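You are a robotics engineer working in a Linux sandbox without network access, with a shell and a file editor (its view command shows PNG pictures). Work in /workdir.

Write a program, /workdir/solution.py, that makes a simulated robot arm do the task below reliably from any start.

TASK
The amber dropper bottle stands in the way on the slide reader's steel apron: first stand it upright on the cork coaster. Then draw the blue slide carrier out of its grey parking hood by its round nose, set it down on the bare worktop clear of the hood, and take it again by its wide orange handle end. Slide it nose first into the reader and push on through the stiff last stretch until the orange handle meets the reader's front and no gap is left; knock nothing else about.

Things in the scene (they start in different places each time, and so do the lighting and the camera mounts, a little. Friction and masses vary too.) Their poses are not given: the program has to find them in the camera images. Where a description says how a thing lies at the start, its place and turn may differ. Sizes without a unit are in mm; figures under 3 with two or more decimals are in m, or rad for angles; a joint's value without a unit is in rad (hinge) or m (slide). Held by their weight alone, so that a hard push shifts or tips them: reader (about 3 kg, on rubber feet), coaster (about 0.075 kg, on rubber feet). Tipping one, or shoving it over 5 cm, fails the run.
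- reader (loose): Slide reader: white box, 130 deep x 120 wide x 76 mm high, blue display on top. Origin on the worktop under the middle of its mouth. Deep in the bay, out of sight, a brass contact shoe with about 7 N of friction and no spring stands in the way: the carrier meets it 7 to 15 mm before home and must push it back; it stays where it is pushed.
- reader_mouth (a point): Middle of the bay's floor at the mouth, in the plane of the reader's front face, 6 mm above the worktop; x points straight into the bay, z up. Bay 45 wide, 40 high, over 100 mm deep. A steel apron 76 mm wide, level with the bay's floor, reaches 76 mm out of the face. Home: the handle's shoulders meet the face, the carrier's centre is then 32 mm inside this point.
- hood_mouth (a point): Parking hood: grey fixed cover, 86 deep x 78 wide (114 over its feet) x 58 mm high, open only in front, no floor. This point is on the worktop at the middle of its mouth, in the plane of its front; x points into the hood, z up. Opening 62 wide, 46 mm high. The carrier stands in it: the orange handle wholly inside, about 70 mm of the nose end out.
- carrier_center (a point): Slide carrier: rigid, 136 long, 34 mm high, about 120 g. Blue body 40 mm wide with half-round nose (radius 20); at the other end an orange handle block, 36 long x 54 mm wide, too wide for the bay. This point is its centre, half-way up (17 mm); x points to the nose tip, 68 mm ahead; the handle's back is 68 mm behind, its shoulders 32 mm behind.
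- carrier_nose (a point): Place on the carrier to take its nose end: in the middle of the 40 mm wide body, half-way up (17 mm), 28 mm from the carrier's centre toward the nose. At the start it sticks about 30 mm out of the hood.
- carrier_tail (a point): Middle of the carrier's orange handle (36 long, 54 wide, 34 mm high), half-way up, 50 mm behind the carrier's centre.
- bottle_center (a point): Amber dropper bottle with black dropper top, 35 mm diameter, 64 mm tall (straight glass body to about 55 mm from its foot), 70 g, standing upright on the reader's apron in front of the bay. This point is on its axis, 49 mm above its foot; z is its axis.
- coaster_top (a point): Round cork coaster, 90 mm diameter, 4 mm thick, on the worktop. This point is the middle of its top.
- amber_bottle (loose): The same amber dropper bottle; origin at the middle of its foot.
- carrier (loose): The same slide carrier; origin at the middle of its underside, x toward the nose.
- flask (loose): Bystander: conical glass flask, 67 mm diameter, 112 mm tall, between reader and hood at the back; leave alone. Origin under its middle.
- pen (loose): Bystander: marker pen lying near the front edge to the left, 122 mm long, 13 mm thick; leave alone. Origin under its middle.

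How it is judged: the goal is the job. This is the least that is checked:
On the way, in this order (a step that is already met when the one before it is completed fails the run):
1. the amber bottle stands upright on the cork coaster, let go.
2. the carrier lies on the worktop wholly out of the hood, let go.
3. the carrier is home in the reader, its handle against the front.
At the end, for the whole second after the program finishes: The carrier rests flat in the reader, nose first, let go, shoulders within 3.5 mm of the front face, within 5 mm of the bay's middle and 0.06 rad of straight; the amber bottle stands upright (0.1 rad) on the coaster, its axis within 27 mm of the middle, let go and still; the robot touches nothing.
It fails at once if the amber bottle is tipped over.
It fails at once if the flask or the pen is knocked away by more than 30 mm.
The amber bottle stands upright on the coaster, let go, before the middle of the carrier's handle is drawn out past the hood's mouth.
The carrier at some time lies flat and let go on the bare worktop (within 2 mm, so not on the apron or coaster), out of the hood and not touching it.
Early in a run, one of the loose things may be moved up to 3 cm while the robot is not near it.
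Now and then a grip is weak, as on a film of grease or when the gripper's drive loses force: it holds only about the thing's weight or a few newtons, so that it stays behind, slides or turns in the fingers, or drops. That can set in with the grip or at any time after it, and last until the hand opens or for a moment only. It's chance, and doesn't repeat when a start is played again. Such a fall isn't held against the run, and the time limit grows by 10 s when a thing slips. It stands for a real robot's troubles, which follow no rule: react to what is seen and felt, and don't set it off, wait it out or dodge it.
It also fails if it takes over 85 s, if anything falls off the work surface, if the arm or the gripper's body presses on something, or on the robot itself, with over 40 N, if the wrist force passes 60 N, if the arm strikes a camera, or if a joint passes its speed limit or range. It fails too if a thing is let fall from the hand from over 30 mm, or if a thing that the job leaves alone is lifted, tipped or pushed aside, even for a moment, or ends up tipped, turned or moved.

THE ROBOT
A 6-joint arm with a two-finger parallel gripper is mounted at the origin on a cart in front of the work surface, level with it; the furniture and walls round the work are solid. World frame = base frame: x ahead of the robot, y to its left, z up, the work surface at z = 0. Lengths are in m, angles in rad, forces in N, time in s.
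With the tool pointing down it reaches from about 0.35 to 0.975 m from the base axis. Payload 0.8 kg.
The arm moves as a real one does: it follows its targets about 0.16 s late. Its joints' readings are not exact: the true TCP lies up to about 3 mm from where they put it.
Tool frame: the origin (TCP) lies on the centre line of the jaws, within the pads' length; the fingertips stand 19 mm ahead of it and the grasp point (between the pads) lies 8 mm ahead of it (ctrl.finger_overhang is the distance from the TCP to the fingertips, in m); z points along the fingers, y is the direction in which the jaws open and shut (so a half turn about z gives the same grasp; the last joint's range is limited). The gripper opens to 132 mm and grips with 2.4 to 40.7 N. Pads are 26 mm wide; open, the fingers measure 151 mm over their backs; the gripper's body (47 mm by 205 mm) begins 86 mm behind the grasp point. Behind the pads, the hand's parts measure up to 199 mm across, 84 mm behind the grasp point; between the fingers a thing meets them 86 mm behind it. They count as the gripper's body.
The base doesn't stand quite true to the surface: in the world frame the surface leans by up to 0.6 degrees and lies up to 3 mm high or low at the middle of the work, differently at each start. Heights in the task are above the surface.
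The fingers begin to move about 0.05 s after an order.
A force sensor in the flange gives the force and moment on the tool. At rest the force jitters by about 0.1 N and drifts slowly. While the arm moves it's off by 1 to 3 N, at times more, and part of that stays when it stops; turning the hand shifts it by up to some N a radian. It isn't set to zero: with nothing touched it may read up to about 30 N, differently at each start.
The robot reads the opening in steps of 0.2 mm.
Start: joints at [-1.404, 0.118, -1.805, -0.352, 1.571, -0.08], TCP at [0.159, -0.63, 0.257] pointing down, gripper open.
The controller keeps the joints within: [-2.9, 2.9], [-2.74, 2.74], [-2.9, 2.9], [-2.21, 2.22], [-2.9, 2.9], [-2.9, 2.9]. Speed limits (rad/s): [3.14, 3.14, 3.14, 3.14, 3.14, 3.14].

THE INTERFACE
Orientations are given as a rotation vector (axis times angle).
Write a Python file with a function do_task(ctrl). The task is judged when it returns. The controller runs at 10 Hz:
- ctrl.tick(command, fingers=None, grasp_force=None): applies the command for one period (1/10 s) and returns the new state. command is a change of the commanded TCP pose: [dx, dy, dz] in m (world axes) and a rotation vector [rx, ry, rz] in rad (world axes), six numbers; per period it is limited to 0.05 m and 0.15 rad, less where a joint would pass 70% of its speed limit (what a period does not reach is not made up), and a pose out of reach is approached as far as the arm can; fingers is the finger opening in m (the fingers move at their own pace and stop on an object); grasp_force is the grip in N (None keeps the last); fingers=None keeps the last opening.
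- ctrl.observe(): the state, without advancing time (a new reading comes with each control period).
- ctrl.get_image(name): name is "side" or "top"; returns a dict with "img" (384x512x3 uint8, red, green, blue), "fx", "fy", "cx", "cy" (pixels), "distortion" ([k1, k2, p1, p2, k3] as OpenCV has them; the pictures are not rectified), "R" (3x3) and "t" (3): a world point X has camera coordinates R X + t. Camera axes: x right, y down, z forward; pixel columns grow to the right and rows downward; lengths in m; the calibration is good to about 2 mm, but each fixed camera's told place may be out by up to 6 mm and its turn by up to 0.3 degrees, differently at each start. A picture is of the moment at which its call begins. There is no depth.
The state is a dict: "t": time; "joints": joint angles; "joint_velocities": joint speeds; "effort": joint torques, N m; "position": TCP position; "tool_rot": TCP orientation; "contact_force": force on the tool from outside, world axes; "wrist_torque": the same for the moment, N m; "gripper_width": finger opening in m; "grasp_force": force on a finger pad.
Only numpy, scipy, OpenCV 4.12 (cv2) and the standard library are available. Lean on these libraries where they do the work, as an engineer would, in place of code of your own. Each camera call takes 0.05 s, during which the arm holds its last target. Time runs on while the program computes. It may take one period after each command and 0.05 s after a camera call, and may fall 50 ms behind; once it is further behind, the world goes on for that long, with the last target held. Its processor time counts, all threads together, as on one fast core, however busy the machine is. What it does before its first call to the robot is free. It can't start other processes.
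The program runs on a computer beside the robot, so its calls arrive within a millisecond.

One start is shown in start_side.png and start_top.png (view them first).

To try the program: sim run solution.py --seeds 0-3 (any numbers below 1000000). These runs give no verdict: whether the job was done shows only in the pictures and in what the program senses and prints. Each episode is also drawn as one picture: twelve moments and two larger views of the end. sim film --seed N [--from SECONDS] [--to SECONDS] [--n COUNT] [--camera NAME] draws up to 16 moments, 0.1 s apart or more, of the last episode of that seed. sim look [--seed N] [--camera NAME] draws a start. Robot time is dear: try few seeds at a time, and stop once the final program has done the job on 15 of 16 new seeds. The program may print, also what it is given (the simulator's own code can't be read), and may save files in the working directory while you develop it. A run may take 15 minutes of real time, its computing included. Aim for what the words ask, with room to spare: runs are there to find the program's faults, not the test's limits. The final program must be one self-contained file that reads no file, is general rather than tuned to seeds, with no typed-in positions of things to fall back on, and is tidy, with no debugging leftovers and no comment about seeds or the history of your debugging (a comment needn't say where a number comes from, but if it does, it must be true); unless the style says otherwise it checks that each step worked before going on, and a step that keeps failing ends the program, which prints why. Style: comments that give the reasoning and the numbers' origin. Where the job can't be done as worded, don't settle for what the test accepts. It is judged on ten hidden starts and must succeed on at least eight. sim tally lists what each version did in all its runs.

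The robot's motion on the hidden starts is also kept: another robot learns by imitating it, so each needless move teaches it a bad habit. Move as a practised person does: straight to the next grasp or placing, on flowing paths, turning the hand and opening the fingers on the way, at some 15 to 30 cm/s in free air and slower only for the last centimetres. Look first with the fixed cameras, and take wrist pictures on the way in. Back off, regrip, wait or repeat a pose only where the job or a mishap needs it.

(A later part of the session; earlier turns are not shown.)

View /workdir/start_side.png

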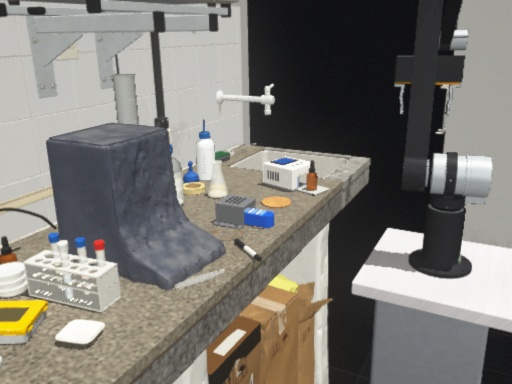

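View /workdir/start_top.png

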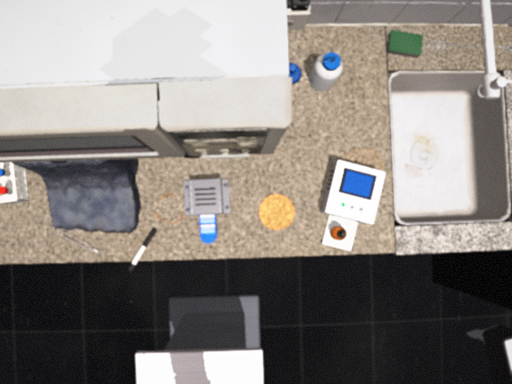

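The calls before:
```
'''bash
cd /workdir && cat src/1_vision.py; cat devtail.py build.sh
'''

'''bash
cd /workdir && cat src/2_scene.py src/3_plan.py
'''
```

```text
# ------------------------------------------------------------------ plane geometry
# A pose is (x, y, yaw); a hand pose is (x, y, z, yaw), z being the height of the TCP.

def wrap(angle):
    return (angle + np.pi) % (2 * np.pi) - np.pi


def heading(yaw):
    return np.stack([np.cos(yaw), np.sin(yaw)], -1)


def turned(points, yaw):
    c, s, x, y = np.cos(yaw), np.sin(yaw), points[..., 0], points[..., 1]
    return np.stack([c * x - s * y, s * x + c * y], -1)


def to_world(pose, points):
    return turned(np.asarray(points, float), pose[2]) + pose[:2]


def to_local(pose, points):
    return turned(np.asarray(points, float) - pose[:2], -pose[2])


def ahead(pose, distance, turn=0.0):
    """The pose (or poses) moved along its own x axis, then turned."""
    pose = np.array(pose, float)
    pose[..., :2] += distance * heading(pose[..., 2])
    pose[..., 2] += turn
    return pose


def at_height(pose, z):
    return np.array([pose[0], pose[1], z, pose[-1]])


def flat(hand):
    return np.asarray(hand)[..., [0, 1, 3]]


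def box(x0, x1, half_width):
    return np.array([[x0, -half_width], [x1, -half_width], [x1, half_width], [x0, half_width]])


def disc(radius, count=24):
    return radius * heading(np.linspace(0, 2 * np.pi, count, endpoint=False))


def prism(outline, z0, z1):
    return np.vstack([np.c_[outline, np.full(len(outline), z)] for z in (z0, z1)])


# ------------------------------------------------------------------ outlines seen from above
# An outline is a table of edge points: x, y, outward normal, the wall's bottom and top height,
# the colour channel in which the edge shows, and the step to expect from outside to inside
# (the steps are a fraction of those measured in pictures, so that dim light still passes).
COOL, RED, WHITE, BLUE = range(4)
EDGE_SPACING = 0.004


def edge_line(a, b, z, channel, step):
    """Edge from a to b, with the inside on its left."""
    a, b = np.array(a, float), np.array(b, float)
    length = np.linalg.norm(b - a)
    count = int(length / EDGE_SPACING)
    # The last 3 mm are left out: the blur rounds the corners.
    points = a + np.linspace(0.003, length - 0.003, count)[:, None] * (b - a) / length
    normal = turned((b - a) / length, -np.pi / 2)
    return np.c_[points, np.tile([*normal, *z, channel, step], (count, 1))]


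def edge_chain(corners, *style):
    return np.vstack([edge_line(a, b, *style) for a, b in zip(corners, corners[1:])])


def edge_box(x0, x1, half_width, *style):
    corners = box(x0, x1, half_width)
    return edge_chain([*corners, corners[0]], *style)


def edge_arc(x, radius, half_angle, z, channel, step):
    count = int(2 * half_angle * radius / EDGE_SPACING)
    normals = heading(((np.arange(count) + 0.5) / count * 2 - 1) * half_angle)
    return np.c_[radius * normals + [x, 0], normals, np.tile([*z, channel, step], (count, 1))]


def both_sides(edges):
    return np.vstack([edges, edges * [1, -1, 1, -1, 1, 1, 1, 1]])


BLUE_WALL = (0, CARRIER_HEIGHT), BLUE, 0.10
ORANGE_WALL = (0, CARRIER_HEIGHT), BLUE, -0.12
NOSE_EDGES = np.vstack([edge_arc(0.048, 0.020, np.pi / 2, *BLUE_WALL),
                        both_sides(edge_line((0.004, -0.020), (0.051, -0.020), *BLUE_WALL))])
CARRIER_EDGES = np.vstack([
    NOSE_EDGES, both_sides(edge_line((-0.030, -0.020), (0.007, -0.020), *BLUE_WALL)),
    edge_chain([(-0.032, 0.027), (-0.068, 0.027), (-0.068, -0.027), (-0.032, -0.027)], *ORANGE_WALL)])
HOOD_EDGES = np.vstack([
    both_sides(edge_chain([(0, -0.036), (0, -0.057), (0.086, -0.057)], (0, 0.003), COOL, 0.03)),
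    both_sides(edge_line((0, -0.023), (0, -0.040), (0, HOOD_HEIGHT), COOL, 0.03)),
    edge_line((0.086, -0.036), (0.086, 0.036), (0, HOOD_HEIGHT), COOL, 0.03)])
READER_EDGES = np.vstack([
    edge_box(*DISPLAY, (DISPLAY_HEIGHT, DISPLAY_HEIGHT), COOL, 0.15),
    both_sides(edge_line((0, -0.042), (0, -0.060), (0.005, READER_HEIGHT), COOL, 0.025)),
    edge_chain([(-0.008, 0.038), (-0.076, 0.038), (-0.076, -0.038), (-0.008, -0.038)],
               (APRON_HEIGHT, APRON_HEIGHT), COOL, 0.025)])
COASTER_EDGES = edge_arc(0, COASTER_RADIUS, np.pi, (0, COASTER_HEIGHT), COOL, -0.06)
# The bright apron's blur takes about 2 mm off the dark bottle.
BOTTLE_EDGES = edge_arc(0, BOTTLE_RADIUS - 0.002, np.pi, (0.005, 0.058), RED, 0.06)
# The two wings of the white plate on top of the hand; the wrist hides its middle.
PLATE_EDGES = both_sides(edge_chain(
    [(PLATE[0], 0.045), PLATE, (-PLATE[0], PLATE[1]), (-PLATE[0], 0.045)], (0, 0), WHITE, 0.15))


class Picture:
    """One camera picture, with its calibration and the channels that the fits use."""

    def __init__(self, shot):
        self.K = np.array([[shot["fx"], 0, shot["cx"]], [0, shot["fy"], shot["cy"]], [0, 0, 1]])
        self.distortion = np.array(shot["distortion"], float)
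        self.R, self.t = np.array(shot["R"], float), np.array(shot["t"], float)
        self.eye = -self.R.T @ self.t
        r, g, b = cv2.split(shot["img"].astype(np.float32))
        # Colour ratios cancel the worktop's speckle, shadows and the lamps' strength;
        # the 20 keeps them quiet in the dark. The plain difference suits strong colours better:
        # a shadow beside an edge doesn't shift it.
        self.channels = cv2.merge([(b - r) / (b + r + 20), (r - g) / (r + g + 20),
                                   np.minimum(np.minimum(r, g), b) / 255, (b - r) / 255])
        self.hidden = np.zeros(r.shape, np.uint8)

    def project(self, points):
        pixels, _ = cv2.projectPoints(np.reshape(points, (-1, 3)), cv2.Rodrigues(self.R)[0], self.t,
                                      self.K, self.distortion)
        return pixels.reshape(*np.shape(points)[:-1], 2)

    def silhouette(self, corners, shift=(0, 0)):
        """The pixels covered by a convex solid."""
        hull = cv2.convexHull((self.project(corners) + shift).round().astype(np.int32))
        return cv2.fillConvexPoly(np.zeros_like(self.hidden), hull, 1)

    def hide(self, corners):
        """Mark what lies behind a convex solid as not to be trusted."""
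        self.hidden = self.hidden | self.silhouette(corners)

    def resample(self, origin, row_step, column_step, shape):
        """Channels and hidden mask on a plane grid: origin + row * row_step + column * column_step."""
        grid_to_ray = np.c_[self.R @ column_step, self.R @ row_step, self.R @ origin + self.t]
        maps = cv2.initUndistortRectifyMap(self.K, self.distortion, np.linalg.inv(grid_to_ray),
                                           np.eye(3), shape[::-1], cv2.CV_32FC1)
        return (cv2.remap(self.channels, *maps, cv2.INTER_LINEAR),
                cv2.remap(self.hidden, *maps, cv2.INTER_NEAREST, borderValue=1) > 0)

    def plan(self):
        """The picture as a plan of the worktop, on the cells of the map."""
        return self.resample([*MAP_ORIGIN, 0], [CELL, 0, 0], [0, CELL, 0], MAP_SHAPE)

    def search(self, edges, guesses, z=0.0):
        """The guess whose outline lies on the most colour steps; of equals, the earliest."""
        channels, hidden = self.plan()
        channels[hidden] = np.nan
        edges = edges[::3]
        yaws = guesses[:, None, 2]
        points = turned(edges[:, :2], yaws) + guesses[:, None, :2]
        # Where the plan shows each point, given that it stands above the worktop.
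        stretch = self.eye[2] / (self.eye[2] - z - edges[:, 4:6].mean(1))
        cells = (self.eye[:2] + (points - self.eye[:2]) * stretch[:, None] - MAP_ORIGIN) / CELL
        outward = turned(edges[:, 2:4], yaws) * 0.004 / CELL
        inside, outside = (cv2.remap(channels, (cells + side * outward)[..., ::-1].astype(np.float32), None,
                                     cv2.INTER_NEAREST)[:, np.arange(len(edges)), edges[:, 6].astype(int)]
                           for side in (-1, 1))
        votes = np.nan_to_num(np.tanh((inside - outside) / edges[:, 7] / 2), nan=0.3).sum(1)
        return guesses[np.argmax(votes - np.linspace(0, 0.5, len(votes)))]

    def fit(self, edges, guess, z=0.0, reaches=(0.009, 0.005, 0.004)):
        """Move an outline, standing at height z, on to the nearest colour edges."""
        pose = np.array(guess, float)
        rows, channel, step = np.arange(len(edges)), edges[:, 6].astype(int), edges[:, 7]
        # Blur and glare swell or shrink a part all round, so each colour has its swell as an unknown.
        colours = step[:, None] == np.unique(step)
        # The damping leaves alone whatever the visible edges don't determine.
        damping = np.diag([0.3, 0.3, 3e-4, *[1.0] * colours.shape[1]])
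        change = np.zeros(len(damping))
        for reach in reaches:
            points, normals = to_world(pose, edges[:, :2]), turned(edges[:, 2:4], pose[2])
            # A wall that faces the camera ends the silhouette at its foot, any other at its top.
            facing = np.sum(normals * (self.eye[:2] - points), 1) > 0
            height = z + np.where(facing, edges[:, 4], edges[:, 5])
            pixel, next_mm = self.project(np.stack([np.c_[points + d * normals, height] for d in (0, 0.001)]))
            mm = np.arange(-round(reach * 1000) - 2, round(reach * 1000) + 3)
            across = (pixel[:, None] + mm[:, None] * (next_mm - pixel)[:, None]).astype(np.float32)
            profile = cv2.remap(self.channels, across, None, cv2.INTER_CUBIC)[rows, :, channel]
            covered = cv2.remap(self.hidden, across, None, cv2.INTER_NEAREST, borderValue=1)
            seen = ~covered[:, np.abs(mm) <= 3].any(1)
            # The edge is the middle of the steepest step, taken over 4 mm (the blur's width).
            drop = (profile[:, :-4] - profile[:, 4:]) / step[:, None] * (covered[:, 2:-2] == 0)
            peak, where = drop.max(1), mm[2:-2]
            crest = np.maximum(drop - 0.6 * peak[:, None], 0) * (np.abs(where - where[drop.argmax(1), None]) <= 3)
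            miss = 0.001 * (crest @ where) / (crest.sum(1) + 1e-9)
            found = seen & (peak > 1)
            # Reweighted least squares, so that edges of other things have no say.
            lever = turned(points - pose[:2], np.pi / 2)
            slopes = np.c_[normals, np.sum(lever * normals, 1), colours]
            change[:3] = 0
            for _ in range(4):
                weight = found / (1 + ((miss - slopes @ change) / (reach / 4)) ** 2)
                change = np.linalg.solve(slopes.T @ (weight[:, None] * slopes) + damping, slopes.T @ (weight * miss))
            pose += change[:3]
        agree = found & (np.abs(miss - slopes @ change) < 0.0015) & (np.abs(miss) < 0.0035)
        return Fit(pose, agree.sum() / max(seen.sum(), 1), seen.mean())

    def find(self, edges, guesses, z=0.0):
        return self.fit(edges, self.search(edges, guesses, z), z)


class Fit(NamedTuple):
    pose: np.ndarray
    support: float  # share of the visible outline that lies on an edge
    seen: float     # share of the outline that the arm doesn't hide

    @property
    def sound(self):
        # The shelf can hide over half of a thing, so a third of the outline has to do.
        return self.support > 0.33 and self.support * self.seen > 0.2


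def around(pose, reach, turn=0.0, step=0.004):
    """Poses on a grid about the given one, nearest first."""
    shifts = step * np.arange(-round(reach / step), round(reach / step) + 1)
    turns = 0.07 * np.arange(-round(turn / 0.07), round(turn / 0.07) + 1)
    grid = np.stack(np.meshgrid(shifts, shifts, turns), -1).reshape(-1, 3)
    grid = grid[np.hypot(grid[:, 0], grid[:, 1]) <= reach + step / 2]
    return pose + grid[np.argsort(np.linalg.norm(grid * [1, 1, 0.07], axis=1))]




# ---------------- development logging only
import pickle as _p, time as _t, sys as _s, traceback as _tb, builtins as _b
_do=do_task
class _C:
    def __init__(s,c): s.c=c;s.log=[];s.ims=[];s.ev=[];s.arm=None
    def observe(s): return s.c.observe()
    def tick(s,cmd,f=None,g=None):
        st=s.c.tick(cmd,f,HOOK(s,g)); fr=_s._getframe(1);arm=fr.f_locals['self'];s.arm=arm;n=[]
        while fr and fr.f_code.co_name!='attempt': n.append(fr.f_code.co_name);fr=fr.f_back
        s.names=n
        s.log.append((arm.command+np.array([*cmd[:3],cmd[5]]),arm.offset.copy(),st,'/'.join(n[:0:-1]),f));return st
    def get_image(s,n):
        st=s.c.observe();im=s.c.get_image(n);s.ims.append((n,st,im));return im
def HOOK(s,g): return g
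def do_task(ctrl):
    c=_C(ctrl)
    def print_(*a): _b.print('%.1f'%ctrl.observe()['t'],*a)
    globals()['print']=print_
    def tr(cls,name,fmt):
        o=getattr(cls,name)
        def w(*a,**k):
            r=o(*a,**k);c.ev.append((c.log[-1][2]['t'] if c.log else 0,name+' '+fmt(a,r)));return r
        setattr(cls,name,w)
    R=lambda x:str(np.round(np.array(x,float)*1e3,1))
    tr(Picture,'fit',lambda a,r:'%s %s d%s sup %.2f seen %.2f'%([k for k,v in globals().items() if v is a[1]],R(r.pose),R(r.pose-a[2]),r.support,r.seen))
    tr(Job,'amber_top',lambda a,r:'%s z %s'%(r and R(r),R(a[0].arm.pose[2])))
    tr(Job,'check_hold',lambda a,r:R([a[0].load.grip,wrap(2*a[0].load.turn)/2]))
    tr(Arm,'touch_down',lambda a,r:str(r and R(r)))
    tr(SideView,'blue_below',lambda a,r:'%d/%.0f'%(r,a[3]*1e3))
    tr(SideView,'__init__',lambda a,r:str(a[0].shift))
    try:_do(c)
    except Exception:_b.print(_tb.format_exc())
    _b.print('hold',[e[1][11:] for e in c.ev if e[1].startswith('check_hold')],'land',[e[1][11:] for e in c.ev if e[1].startswith('touch')],'offset',R(c.arm.offset))
    _b.print('blue',[e[1][9:] for e in c.ev if e[1].startswith('__init')],' '.join(e[1][11:] for e in c.ev if e[1].startswith('blue')),'| amber',' '.join(e[1][10:].replace(' z ','@') for e in c.ev if e[1].startswith('amber')))
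    L=c.log;held=[(round(b[2]['t'],1),round(b[2]['grasp_force'],1)) for a,b in zip(L,L[1:]) if b[4]==0 and 'grip' not in b[3] and b[2]['grasp_force']<15]
    _b.print('weak',held[:12],'stalls',[(round(b[2]['t'],1),round(b[2]['t']-a[2]['t'],2)) for a,b in zip(L,L[1:]) if b[2]['t']-a[2]['t']>.16])
    c.get_image('top');c.get_image('side')
    tag='%04d'%(abs(hash(c.ims[0][2]['t'].round(5).tobytes().hex()) if 0 else int(c.ims[0][2]['t'][0]*1e6))%10000)
    _b.print('log',tag);_p.dump((c.log,c.ims,c.ev),open('data/r%s.pkl'%tag,'wb'))
cd /workdir; cat src/[0-9]*.py > solution.py; cat solution.py devtail.py > dev.py
```

```text
# ------------------------------------------------------------------ what is where

NOSE_SHAPE = 0.020 * heading(np.linspace(-np.pi / 2, np.pi / 2, 7)) + [0.048, 0]
BLUE_SHAPE = np.vstack([NOSE_SHAPE, [[-0.032, 0.020], [-0.032, -0.020]]])
CARRIER_SHAPE = np.vstack([NOSE_SHAPE, box(-0.068, -0.032, 0.027)])
SOLIDS = {  # plan and height of each thing's parts, in its own frame
    "reader": [(box(-0.076, 0, 0.038), APRON_HEIGHT), (box(0, 0.130, 0.060), READER_HEIGHT)],
    "hood": [(box(0, 0.086, 0.057), 0.004), (box(0, 0.086, 0.039), HOOD_HEIGHT)],
    "coaster": [(disc(COASTER_RADIUS), COASTER_HEIGHT)],
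    "carrier": [(CARRIER_SHAPE, CARRIER_HEIGHT)],
    "bottle": [(disc(BOTTLE_RADIUS), 0.070), (disc(0.010), BOTTLE_HEIGHT + APRON_HEIGHT)],
}


def round_kernel(radius):
    size = 2 * round(radius / CELL) + 1
    return cv2.getStructuringElement(cv2.MORPH_ELLIPSE, (size, size))


def on_map(grid, points):
    cells = np.rint((points - MAP_ORIGIN) / CELL).astype(int)
    return grid[cells[..., 0].clip(0, MAP_SHAPE[0] - 1), cells[..., 1].clip(0, MAP_SHAPE[1] - 1)]


def cell_centre(index):
    return MAP_ORIGIN + CELL * np.array(np.unravel_index(index, MAP_SHAPE)).T


def fill(grid, outline, value):
    cells = np.rint((outline - MAP_ORIGIN) / CELL).astype(np.int32)
    cv2.fillConvexPoly(grid, cv2.convexHull(np.ascontiguousarray(cells[:, ::-1])), value)


class Scene:
    """The poses of the things, the worktop's front edge and a map of whatever else stands about."""

    def __init__(self, picture):
        channels, _ = picture.plan()
        white = cv2.blur(channels[..., WHITE], (3, 3))
        # The floor is all but black; the worktop begins at the first lit cell of each column.
        first_lit = np.argmax(white > 0.22, axis=0)
        row = int(np.median(first_lit))
        self.edge = MAP_ORIGIN[0] + CELL * row
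        # The first 5 cm are mostly bare, which gives the worktop's colour in this light.
        smooth = cv2.blur(channels, (5, 5))
        self.worktop = np.median(smooth[row + 5:row + 25], axis=(0, 1))
        strip = smooth[row + 5:row + 80]
        bare = np.abs(strip[..., COOL] - self.worktop[COOL]) < 0.015
        self.worktop[WHITE] = np.percentile(strip[bare, WHITE], 85)  # where no shadow falls
        self.clutter = np.zeros(MAP_SHAPE, np.uint8)
        self.poses = {}
        self.keep("coaster", self.best(picture.find(COASTER_EDGES, around(spot, COASTER_RADIUS))
                                       for spot in self.spots(picture, COOL, -1, COASTER_RADIUS)))
        self.keep("bottle", self.find_bottle(picture))
        # The bottle stands about the middle of the apron, and the mouth faces the arm's side.
        aprons = around(np.array([*self["bottle"][:2], 0]), 0.025, 0.8, 0.005)
        self.keep("reader", picture.find(READER_EDGES, ahead(aprons, 0.040)))
        self.keep("carrier", self.find_carrier(picture, NOSE_EDGES))
        # With about 70 mm of the carrier out, the hood's mouth is near the carrier's centre.
        mouth = ahead(self["carrier"], 0.002, np.pi)
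        mouth[2] = wrap(mouth[2])
        hood = picture.find(HOOD_EDGES, np.array([ahead(mouth, d) for d in np.arange(-0.032, 0.02, 0.004)]))
        # Where the shelf hides most of the hood, the carrier is the better guide.
        self.poses["hood"] = hood.pose if hood.support > 0.55 else mouth
        self.note_clutter(picture)

    def __getitem__(self, name):
        return self.poses[name]

    def keep(self, name, fit):
        if not fit.sound:
            raise Mishap(f"can't see the {name}")
        self.poses[name] = fit.pose

    @staticmethod
    def best(fits):
        return max(fits, key=lambda fit: fit.support * fit.seen)

    def spots(self, picture, channel, sign, radius):
        """The two places where a patch of this size stands out most: glare defeats fixed thresholds."""
        channels, hidden = picture.plan()
        signal = np.maximum(sign * (channels[..., channel] - self.worktop[channel]), 0) * ~hidden
        inner, outer = (cv2.blur(signal, (int(k * radius / CELL) | 1,) * 2) for k in (1.6, 3))
        contrast = inner - outer
        for _ in range(2):
            place = cell_centre(contrast.argmax())
            yield np.array([*place, 0.0])
            fill(contrast, place + disc(2 * radius), -1)

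    def find_bottle(self, picture):
        return self.best(picture.find(BOTTLE_EDGES, around(spot, 0.016))
                         for spot in self.spots(picture, RED, 1, BOTTLE_RADIUS))

    def find_carrier(self, picture, edges):
        """The nose is the bluest patch, but for the reader's display; it may point any way."""
        picture = self.with_hidden(picture, ["reader"], tall_parts_only=True)
        # The plain blue top of the nose is centred 52 mm ahead of the carrier's centre.
        return self.best(picture.find(edges, ahead(around(spot, 0.012, np.pi), -0.052))
                         for spot in self.spots(picture, COOL, 1, 0.016))

    def follow(self, picture, name):
        """Look for a thing near where it was: it may have been moved by 3 cm."""
        edges, turn = {"reader": (READER_EDGES, 0.21), "carrier": (CARRIER_EDGES, 0.21),
                       "coaster": (COASTER_EDGES, 0), "bottle": (BOTTLE_EDGES, 0)}[name]
        if name == "carrier":
            picture = self.with_hidden(picture, ["hood", "reader"], tall_parts_only=True)
        elif name == "reader":
            picture = self.with_hidden(picture, ["carrier"])
        fit = picture.fit(edges, self[name])
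        if fit.support < 0.8:
            # Only a clearly better match elsewhere counts as a move.
            moved = picture.find(edges, around(self[name], 0.036, turn))
            if moved.support * moved.seen > fit.support * fit.seen + 0.15 and moved.support > 0.45:
                fit = moved
        # A partial view is worse than the earlier full one, unless the thing has really moved.
        news = fit.seen > 0.85 or np.linalg.norm((fit.pose - self[name]) * [1, 1, 0.07]) > 0.002
        if news and fit.sound and fit.seen > (0.6 if name == "bottle" else 0.3):
            self.poses[name] = fit.pose

    def with_hidden(self, picture, names, tall_parts_only=False):
        """A copy of the picture in which the named things count as hidden too."""
        picture = copy(picture)
        for name in names:
            for outline, height in SOLIDS[name]:
                if not tall_parts_only:
                    picture.hide(prism(to_world(self[name], outline), 0, height))
                elif height > CARRIER_HEIGHT:
                    picture.hide(prism(to_world(self[name], outline), CARRIER_HEIGHT, height))
        return picture

    def note_clutter(self, picture):
        """Whatever is neither bare worktop nor a known thing (flask, pen, lab gear) is an obstacle."""
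        channels, behind_arm = picture.plan()
        _, known = self.with_hidden(picture, SOLIDS).plan()
        # The worktop is beige, in shadow too; the bystanders are white, grey, black or blue.
        odd = cv2.blur(channels[..., COOL], (3, 3)) > self.worktop[COOL] + max(0.022, -0.3 * self.worktop[COOL])
        odd |= cv2.blur(channels[..., WHITE], (5, 5)) > self.worktop[WHITE] * 1.2
        odd &= cv2.dilate(known.astype(np.uint8), round_kernel(0.008)) == 0
        odd[:round((self.edge + 0.008 - MAP_ORIGIN[0]) / CELL)] = False
        odd = cv2.morphologyEx(odd.astype(np.uint8), cv2.MORPH_OPEN, round_kernel(0.004))
        fresh = cv2.dilate(behind_arm.astype(np.uint8), round_kernel(0.012)) == 0
        self.clutter[fresh] = odd[fresh]

    def heights(self, margin, without=()):
        """Height of everything over the worktop, each thing widened by the margin."""
        # Clutter as thin as the pen is taken to be as low; anything broader as tall as the flask.
        # The flask's glass rim hardly shows, so the broad patches are widened by 6 mm.
        solid = cv2.morphologyEx(self.clutter, cv2.MORPH_CLOSE, round_kernel(0.004))
        broad = cv2.dilate(cv2.erode(solid, round_kernel(0.014)), round_kernel(0.020))
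        parts = sorted(((height, to_world(self[name], outline)) for name in SOLIDS if name not in without
                        for outline, height in SOLIDS[name]), key=lambda part: part[0])
        grid = np.zeros(MAP_SHAPE, np.uint8)  # whole mm
        for height, outline in parts:
            fill(grid, outline, round(height * 1000))
        grid = np.maximum(grid, np.maximum(self.clutter * round(PEN_HEIGHT * 1000),
                                           broad * round(FLASK_HEIGHT * 1000)))
        return cv2.dilate(grid, round_kernel(margin)) * np.float32(0.001)


class SideView:
    """What the side camera tells of heights, to which the top camera is blind."""

    def __init__(self, picture, carrier):
        # This camera's told pose is out too: the parked carrier's blue wall shows by how many pixels.
        shape = to_world(carrier, np.vstack([NOSE_SHAPE, [[0.005, 0.020], [0.005, -0.020]]]))
        whole = picture.silhouette(prism(shape, 0, CARRIER_HEIGHT))
        wall = whole & ~picture.silhouette(prism(shape, CARRIER_HEIGHT, CARRIER_HEIGHT))
        rim = cv2.dilate(whole, np.ones((5, 5), np.uint8))
        x, y, w, h = cv2.boundingRect(rim)
        template = (wall.astype(np.float32) - (rim - whole))[y:y + h, x:x + w]
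        blue = self.blue(picture)[y - 7:y + h + 7, x - 7:x + w + 7].astype(np.float32)
        self.shift = np.array(cv2.minMaxLoc(cv2.matchTemplate(blue, template, cv2.TM_CCORR))[3]) - 7

    @staticmethod
    def blue(picture):
        """The carrier's walls measured over 0.5 in COOL; the opening drops lines one pixel thin."""
        mask = (picture.channels[..., COOL] > 0.3).astype(np.uint8)
        return cv2.dilate(cv2.erode(mask, np.ones((2, 2), np.uint8)), np.ones((2, 2), np.uint8), anchor=(0, 0))

    def blue_below(self, picture, carrier, lift, reader):
        """Pixels of blue over 7 mm below a carrier held level at this height: they mean that it sags."""
        shape = to_world(carrier, BLUE_SHAPE)
        held, below, display = (picture.silhouette(solid, self.shift) for solid in (
            prism(shape, lift - 0.004, lift + CARRIER_HEIGHT), prism(shape, max(lift - 0.05, -0.003), lift),
            prism(to_world(reader, box(0.05, 0.12, 0.045)), READER_HEIGHT - 0.004, DISPLAY_HEIGHT + 0.004)))
        held = cv2.dilate(held, np.ones((3, 3), np.uint8))  # a pixel is about 3 mm
        return int((self.blue(picture) & below & ~held & ~display).sum())

    @staticmethod
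    def amber_top(picture, place):
        """Height of the top of the amber glass about a place, or None if there is none."""
        sight = place[:2] - picture.eye[:2]
        across = np.array([*turned(sight / np.linalg.norm(sight), np.pi / 2), 0])
        heights = np.arange(0.020, 0.105, 0.001)
        channels, _ = picture.resample([*place[:2], heights[0]] - 0.028 * across, [0, 0, 0.001],
                                       0.001 * across, (len(heights), 57))
        # In this camera amber measured 0.24 to 0.32 in RED, and lit cork under 0.18.
        rows = np.flatnonzero((channels[..., RED] > 0.19).sum(1) >= 4)
        return heights[rows[-1]] if len(rows) > 8 else None


# ------------------------------------------------------------------ routes

# Heights of the TCP over the foot of what it holds. The bottle is held low, on its straight glass,
# so that it stays upright between the pads even if it slides; the carrier high enough for the
# hand's body to clear the dropper and the flask.
BOTTLE_HOLD, CARRIER_HOLD = 0.033 + GRASP_AHEAD, 0.023 + GRASP_AHEAD
# Places along the carrier. The handle is held 3 mm behind its middle: the pads then end 8 mm
# short of the shoulders, and so of the reader's front.
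NOSE, HANDLE = 0.028, -0.053
NOSE_TO_HANDLE = NOSE, (NOSE + HANDLE) / 2, HANDLE
OPEN_BOTTLE, OPEN_CARRIER = 0.070, 0.072
MARGIN, HEADROOM = 0.010, 0.014  # kept beside and above things in passing
DRAW_CLEAR = 0.014               # handle's back to the hood: more than MARGIN, so no lift is forced
INSERTION = 0.115                # the slide home, begun with the nose 15 mm before the front
TURN_LENGTH = 0.2                # a radian of turn counts as this much travel
ROUTE_POINTS = 56                # under 10 mm apart on the longest routes
YAW_LIMIT = 2.86                 # joint 6 ends at 2.9


def hand_points(opening, x=0.0):
    """Points on the undersides of the fingers and of the hand's body, heights from the TCP."""
    fingers = [(x + dx, side * (opening / 2 + dy), -TIPS_AHEAD)
               for dx in (-0.013, 0.013) for dy in (0, FINGER_THICKNESS) for side in (-1, 1)]
    palm = [(x + dx, y, PALM_BEHIND) for dx in (-0.0235, 0.0235) for y in np.linspace(-0.1025, 0.1025, 8)]
    return np.array(fingers + palm)


CARRIER_POINTS = np.array([(x, side * y, -CARRIER_HOLD) for side in (-1, 1) for x, y in (
    (-0.068, 0.009), (-0.068, 0.027), (-0.050, 0.027), (-0.032, 0.027), (-0.008, 0.02), (0.02, 0.02),
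    (0.048, 0.02), (0.066, 0.009))])


class Load(NamedTuple):
    """The hand with what it holds, in the held thing's frame."""
    points: np.ndarray
    can_fall: bool = False
    grip: float = 0.0  # where along that frame's x the TCP is
    turn: float = 0.0  # the hand's yaw less that frame's: half turns, and any twist in the jaws

    def hand(self, pose):
        return ahead(pose, self.grip, self.turn)

    def pose(self, hand):
        return ahead(ahead(flat(hand), 0, -self.turn), -self.grip)


def carrier_load(grip, turn=0.0):
    width = BODY_WIDTH if grip > 0 else HANDLE_WIDTH
    return Load(np.vstack([hand_points(width, grip), CARRIER_POINTS]), True, grip, turn)


BOTTLE_LOAD = Load(np.vstack([hand_points(2 * BOTTLE_RADIUS),
                              np.c_[disc(BOTTLE_RADIUS, 8), np.full(8, -BOTTLE_HOLD)]]), True)


def joint_6(hand_poses):
    """Joint 6 for poses (x, y, yaw) of the hand pointing down."""
    x, y, yaw = np.moveaxis(np.asarray(hand_poses), -1, 0)
    return np.arctan2(y, x) - np.arcsin(SHOULDER_OFFSET / np.hypot(x, y)) - yaw


def half_turns_for(grasps, near_yaw):
    """The half turns to add to a run of grasp poses to keep joint 6 in range, or None."""
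    options = [k * np.pi for k in range(-3, 4) if np.all(np.abs(joint_6(grasps) - k * np.pi) < YAW_LIMIT)]
    return min(options, key=lambda turn: abs(grasps[0][2] + turn - near_yaw), default=None)


def lowest_tcp(heights, points, poses):
    """How low the TCP can be at each pose before one of the points meets something."""
    poses = poses[..., None, :].astype(np.float32)
    under = on_map(heights, turned(points[:, :2].astype(np.float32), poses[..., 2]) + poses[..., :2])
    return (under - points[:, 2].astype(np.float32)).max(-1)


# A route's shape: how far it bows sideways near its start and near its end, and the part of it
# in which it turns.
ROUTE_SHAPES = np.array([(*bow, *turning) for bow in (
    (0, 0), (-0.025, -0.025), (0.025, 0.025), (-0.05, -0.05), (0.05, 0.05), (-0.085, -0.085), (0.085, 0.085),
    (-0.07, 0), (0.07, 0), (0, -0.07), (0, 0.07)) for turning in ((0, 1), (0, 0.5), (0.5, 1))])


def route_options(start, goal, count):
    """Routes of all the shapes between two poses (or lists of poses)."""
    early, late, first, last = ROUTE_SHAPES.T[..., None]
    start, goal = (np.asarray(pose, float)[..., None, None, :] for pose in (start, goal))
    u, span = np.linspace(0, 1, count), goal - start
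    sideways = heading(np.arctan2(span[..., 1], span[..., 0]) + np.pi / 2)
    bow = 4 * u * (1 - u) * (early * (1 - u) + late * u)
    places = start[..., :2] + u[:, None] * span[..., :2] + bow[..., None] * sideways
    yaws = start[..., 2] + span[..., 2] * np.clip((u - first) / (last - first), 0, 1)
    return np.concatenate([places, yaws[..., None]], -1)


def route_costs(routes, load, heights, edge):
    """Travel, plus what it is worth going round to avoid each kind of risk."""
    hands = load.hand(routes)
    cost = np.linalg.norm(np.diff(hands, axis=-2) * [1, 1, TURN_LENGTH], axis=-1).sum(-1)
    cost += 30 * np.maximum(INNER_REACH - np.hypot(hands[..., 0], hands[..., 1]), 0).max(-1)
    lift = lowest_tcp(heights, load.points, routes) + load.points[:, 2].min()
    if not load.can_fall:
        return cost + 0.25 * (lift.max(-1) + lift.mean(-1))
    # A load that slips does harm where it is high or has anything under it, and is lost beyond the edge.
    return (cost + 3 * (lift.max(-1) + lift.mean(-1)) + 0.25 * (lift > 0.001).mean(-1)
            + 25 * np.maximum(edge + 0.022 - routes[..., 0], 0).mean(-1))


def plan_route(start, goal, load, heights, edge):
    """Waypoints between two hand poses: up, over what is in the way and no higher, and down."""
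    routes = route_options(load.pose(start), load.pose(goal), ROUTE_POINTS)
    route = routes[np.argmin(route_costs(routes, load, heights, edge))]
    needed = maximum_filter1d(lowest_tcp(heights, load.points, route), 3) + HEADROOM
    needed[[0, -1]] = np.maximum(needed[[0, -1]], [start[2], goal[2]])
    # The height follows a string pulled tight over the obstacles.
    index = np.arange(len(route))
    corners = np.sort(ConvexHull(np.r_[np.c_[index, needed], [[0, -1], [index[-1], -1]]]).vertices)[:-2]
    z = np.interp(index, corners, needed[corners])
    return np.vstack([start, np.insert(load.hand(route), 2, z, axis=1), goal])


def drawn_out(scene, carrier):
    """The carrier's pose once it is drawn along the hood's axis until the handle is clear."""
    hood = scene["hood"]
    depth = to_local(hood, carrier[:2])[0] + CARRIER_HALF_LENGTH + DRAW_CLEAR
    return carrier - [*(max(depth, 0) * heading(hood[2])), 0]


def before_bay(scene):
    """The carrier's pose on the bay's axis, ready to slide in."""
    return ahead(scene["reader"], HOME_DEPTH - INSERTION)


def bottle_spot(scene):
    """The coaster's middle, or up to 16 mm off it (27 are allowed) if that frees the carrier's way out."""
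    spots = around(scene["coaster"], 0.015, step=0.003)[:, :2]
    x, y = to_local(drawn_out(scene, scene["carrier"]), spots).T
    # The way is as wide as the open fingers up to the grip, and then ends with the round nose.
    gap = np.minimum(np.hypot(np.maximum(x - 0.048, 0), y) - 0.020,
                     np.hypot(np.maximum(x - NOSE - 0.013, 0), np.maximum(np.abs(y) - 0.044, 0)))
    return spots[np.argmax(np.minimum(gap - BOTTLE_RADIUS, 0.018))]


def on_bare_worktop(heights, carriers):
    return lowest_tcp(heights, CARRIER_POINTS, carriers) < CARRIER_HOLD + 0.001


def hand_fits(heights, carriers, places):
    """Whether the open hand clears everything at these places along a carrier lying on the worktop."""
    points = np.vstack([hand_points(OPEN_CARRIER, x) for x in places])
    return lowest_tcp(heights, points, carriers) < CARRIER_HOLD - 0.005


def fit_to_lie(scene, rests, load, places):
    """Those of the poses at which the load can be set down and the hand then used at the places."""
    heights = scene.heights(MARGIN, without=["carrier"])
    rests = rests[(on_map(heights, rests[:, :2]) == 0) & (rests[:, 0] > scene.edge + 0.022)
                  & (np.abs(joint_6(load.hand(rests))) < YAW_LIMIT)]
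    rests = rests[on_bare_worktop(heights, rests)]
    return rests[hand_fits(scene.heights(0.006, without=["carrier"]), rests, places)]


def choose_rest(scene, start, load):
    """Where to set the carrier down between its two grips, for the shortest and lowest carrying."""
    goal = before_bay(scene)
    # In all the carrier turns by about half a turn. Clockwise, joint 6 mostly has the range for it.
    goal[2] = start[2] - (start[2] - goal[2] + 0.8) % (2 * np.pi) + 0.8
    low, high = np.sort([goal[2], start[2]]) * 8 / np.pi
    rests = np.stack(np.meshgrid(scene.edge + np.arange(0.033, 0.22, 0.010), np.arange(-0.48, 0.16, 0.015),
                                 np.pi / 8 * np.arange(np.floor(low), np.ceil(high) + 1)), -1).reshape(-1, 3)
    # Nothing of it may overhang the edge, and joint 6 must have the range for the second carry.
    rests = rests[(turned(CARRIER_SHAPE, rests[:, None, 2])[..., 0] + rests[:, :1]).min(1) > scene.edge + 0.004]
    first, last = joint_6(ahead(rests, HANDLE)), joint_6(ahead(goal, HANDLE + INSERTION))
    rests = rests[np.any([np.maximum(abs(first + k), abs(last + k)) < YAW_LIMIT - 0.03
                          for k in np.pi * np.arange(-3, 4)], axis=0)]
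    rests = fit_to_lie(scene, rests, load, NOSE_TO_HANDLE)
    if not len(rests):
        raise GiveUp("there is no room on the worktop to set the carrier down")
    # Routing is the dear part: a spread of the places with the least detour is routed coarsely,
    # and the best eight of those finely.
    detour = sum(np.linalg.norm((rests - end) * [1, 1, TURN_LENGTH], axis=1) for end in (start, goal))
    rests = rests[np.argsort(detour)][np.unique((len(rests) * np.linspace(0, 0.9, 50) ** 2).astype(int))]
    heights = scene.heights(MARGIN, without=["carrier"])
    for count, keep in ((12, 8), (ROUTE_POINTS, 1)):
        there = route_costs(route_options(start, rests, count), load, heights, scene.edge)
        onward = route_costs(route_options(rests, goal, count), carrier_load(HANDLE), heights, scene.edge)
        rests = rests[np.argsort(there.min(1) + onward.min(1))[:keep]]
    return rests[0]
```

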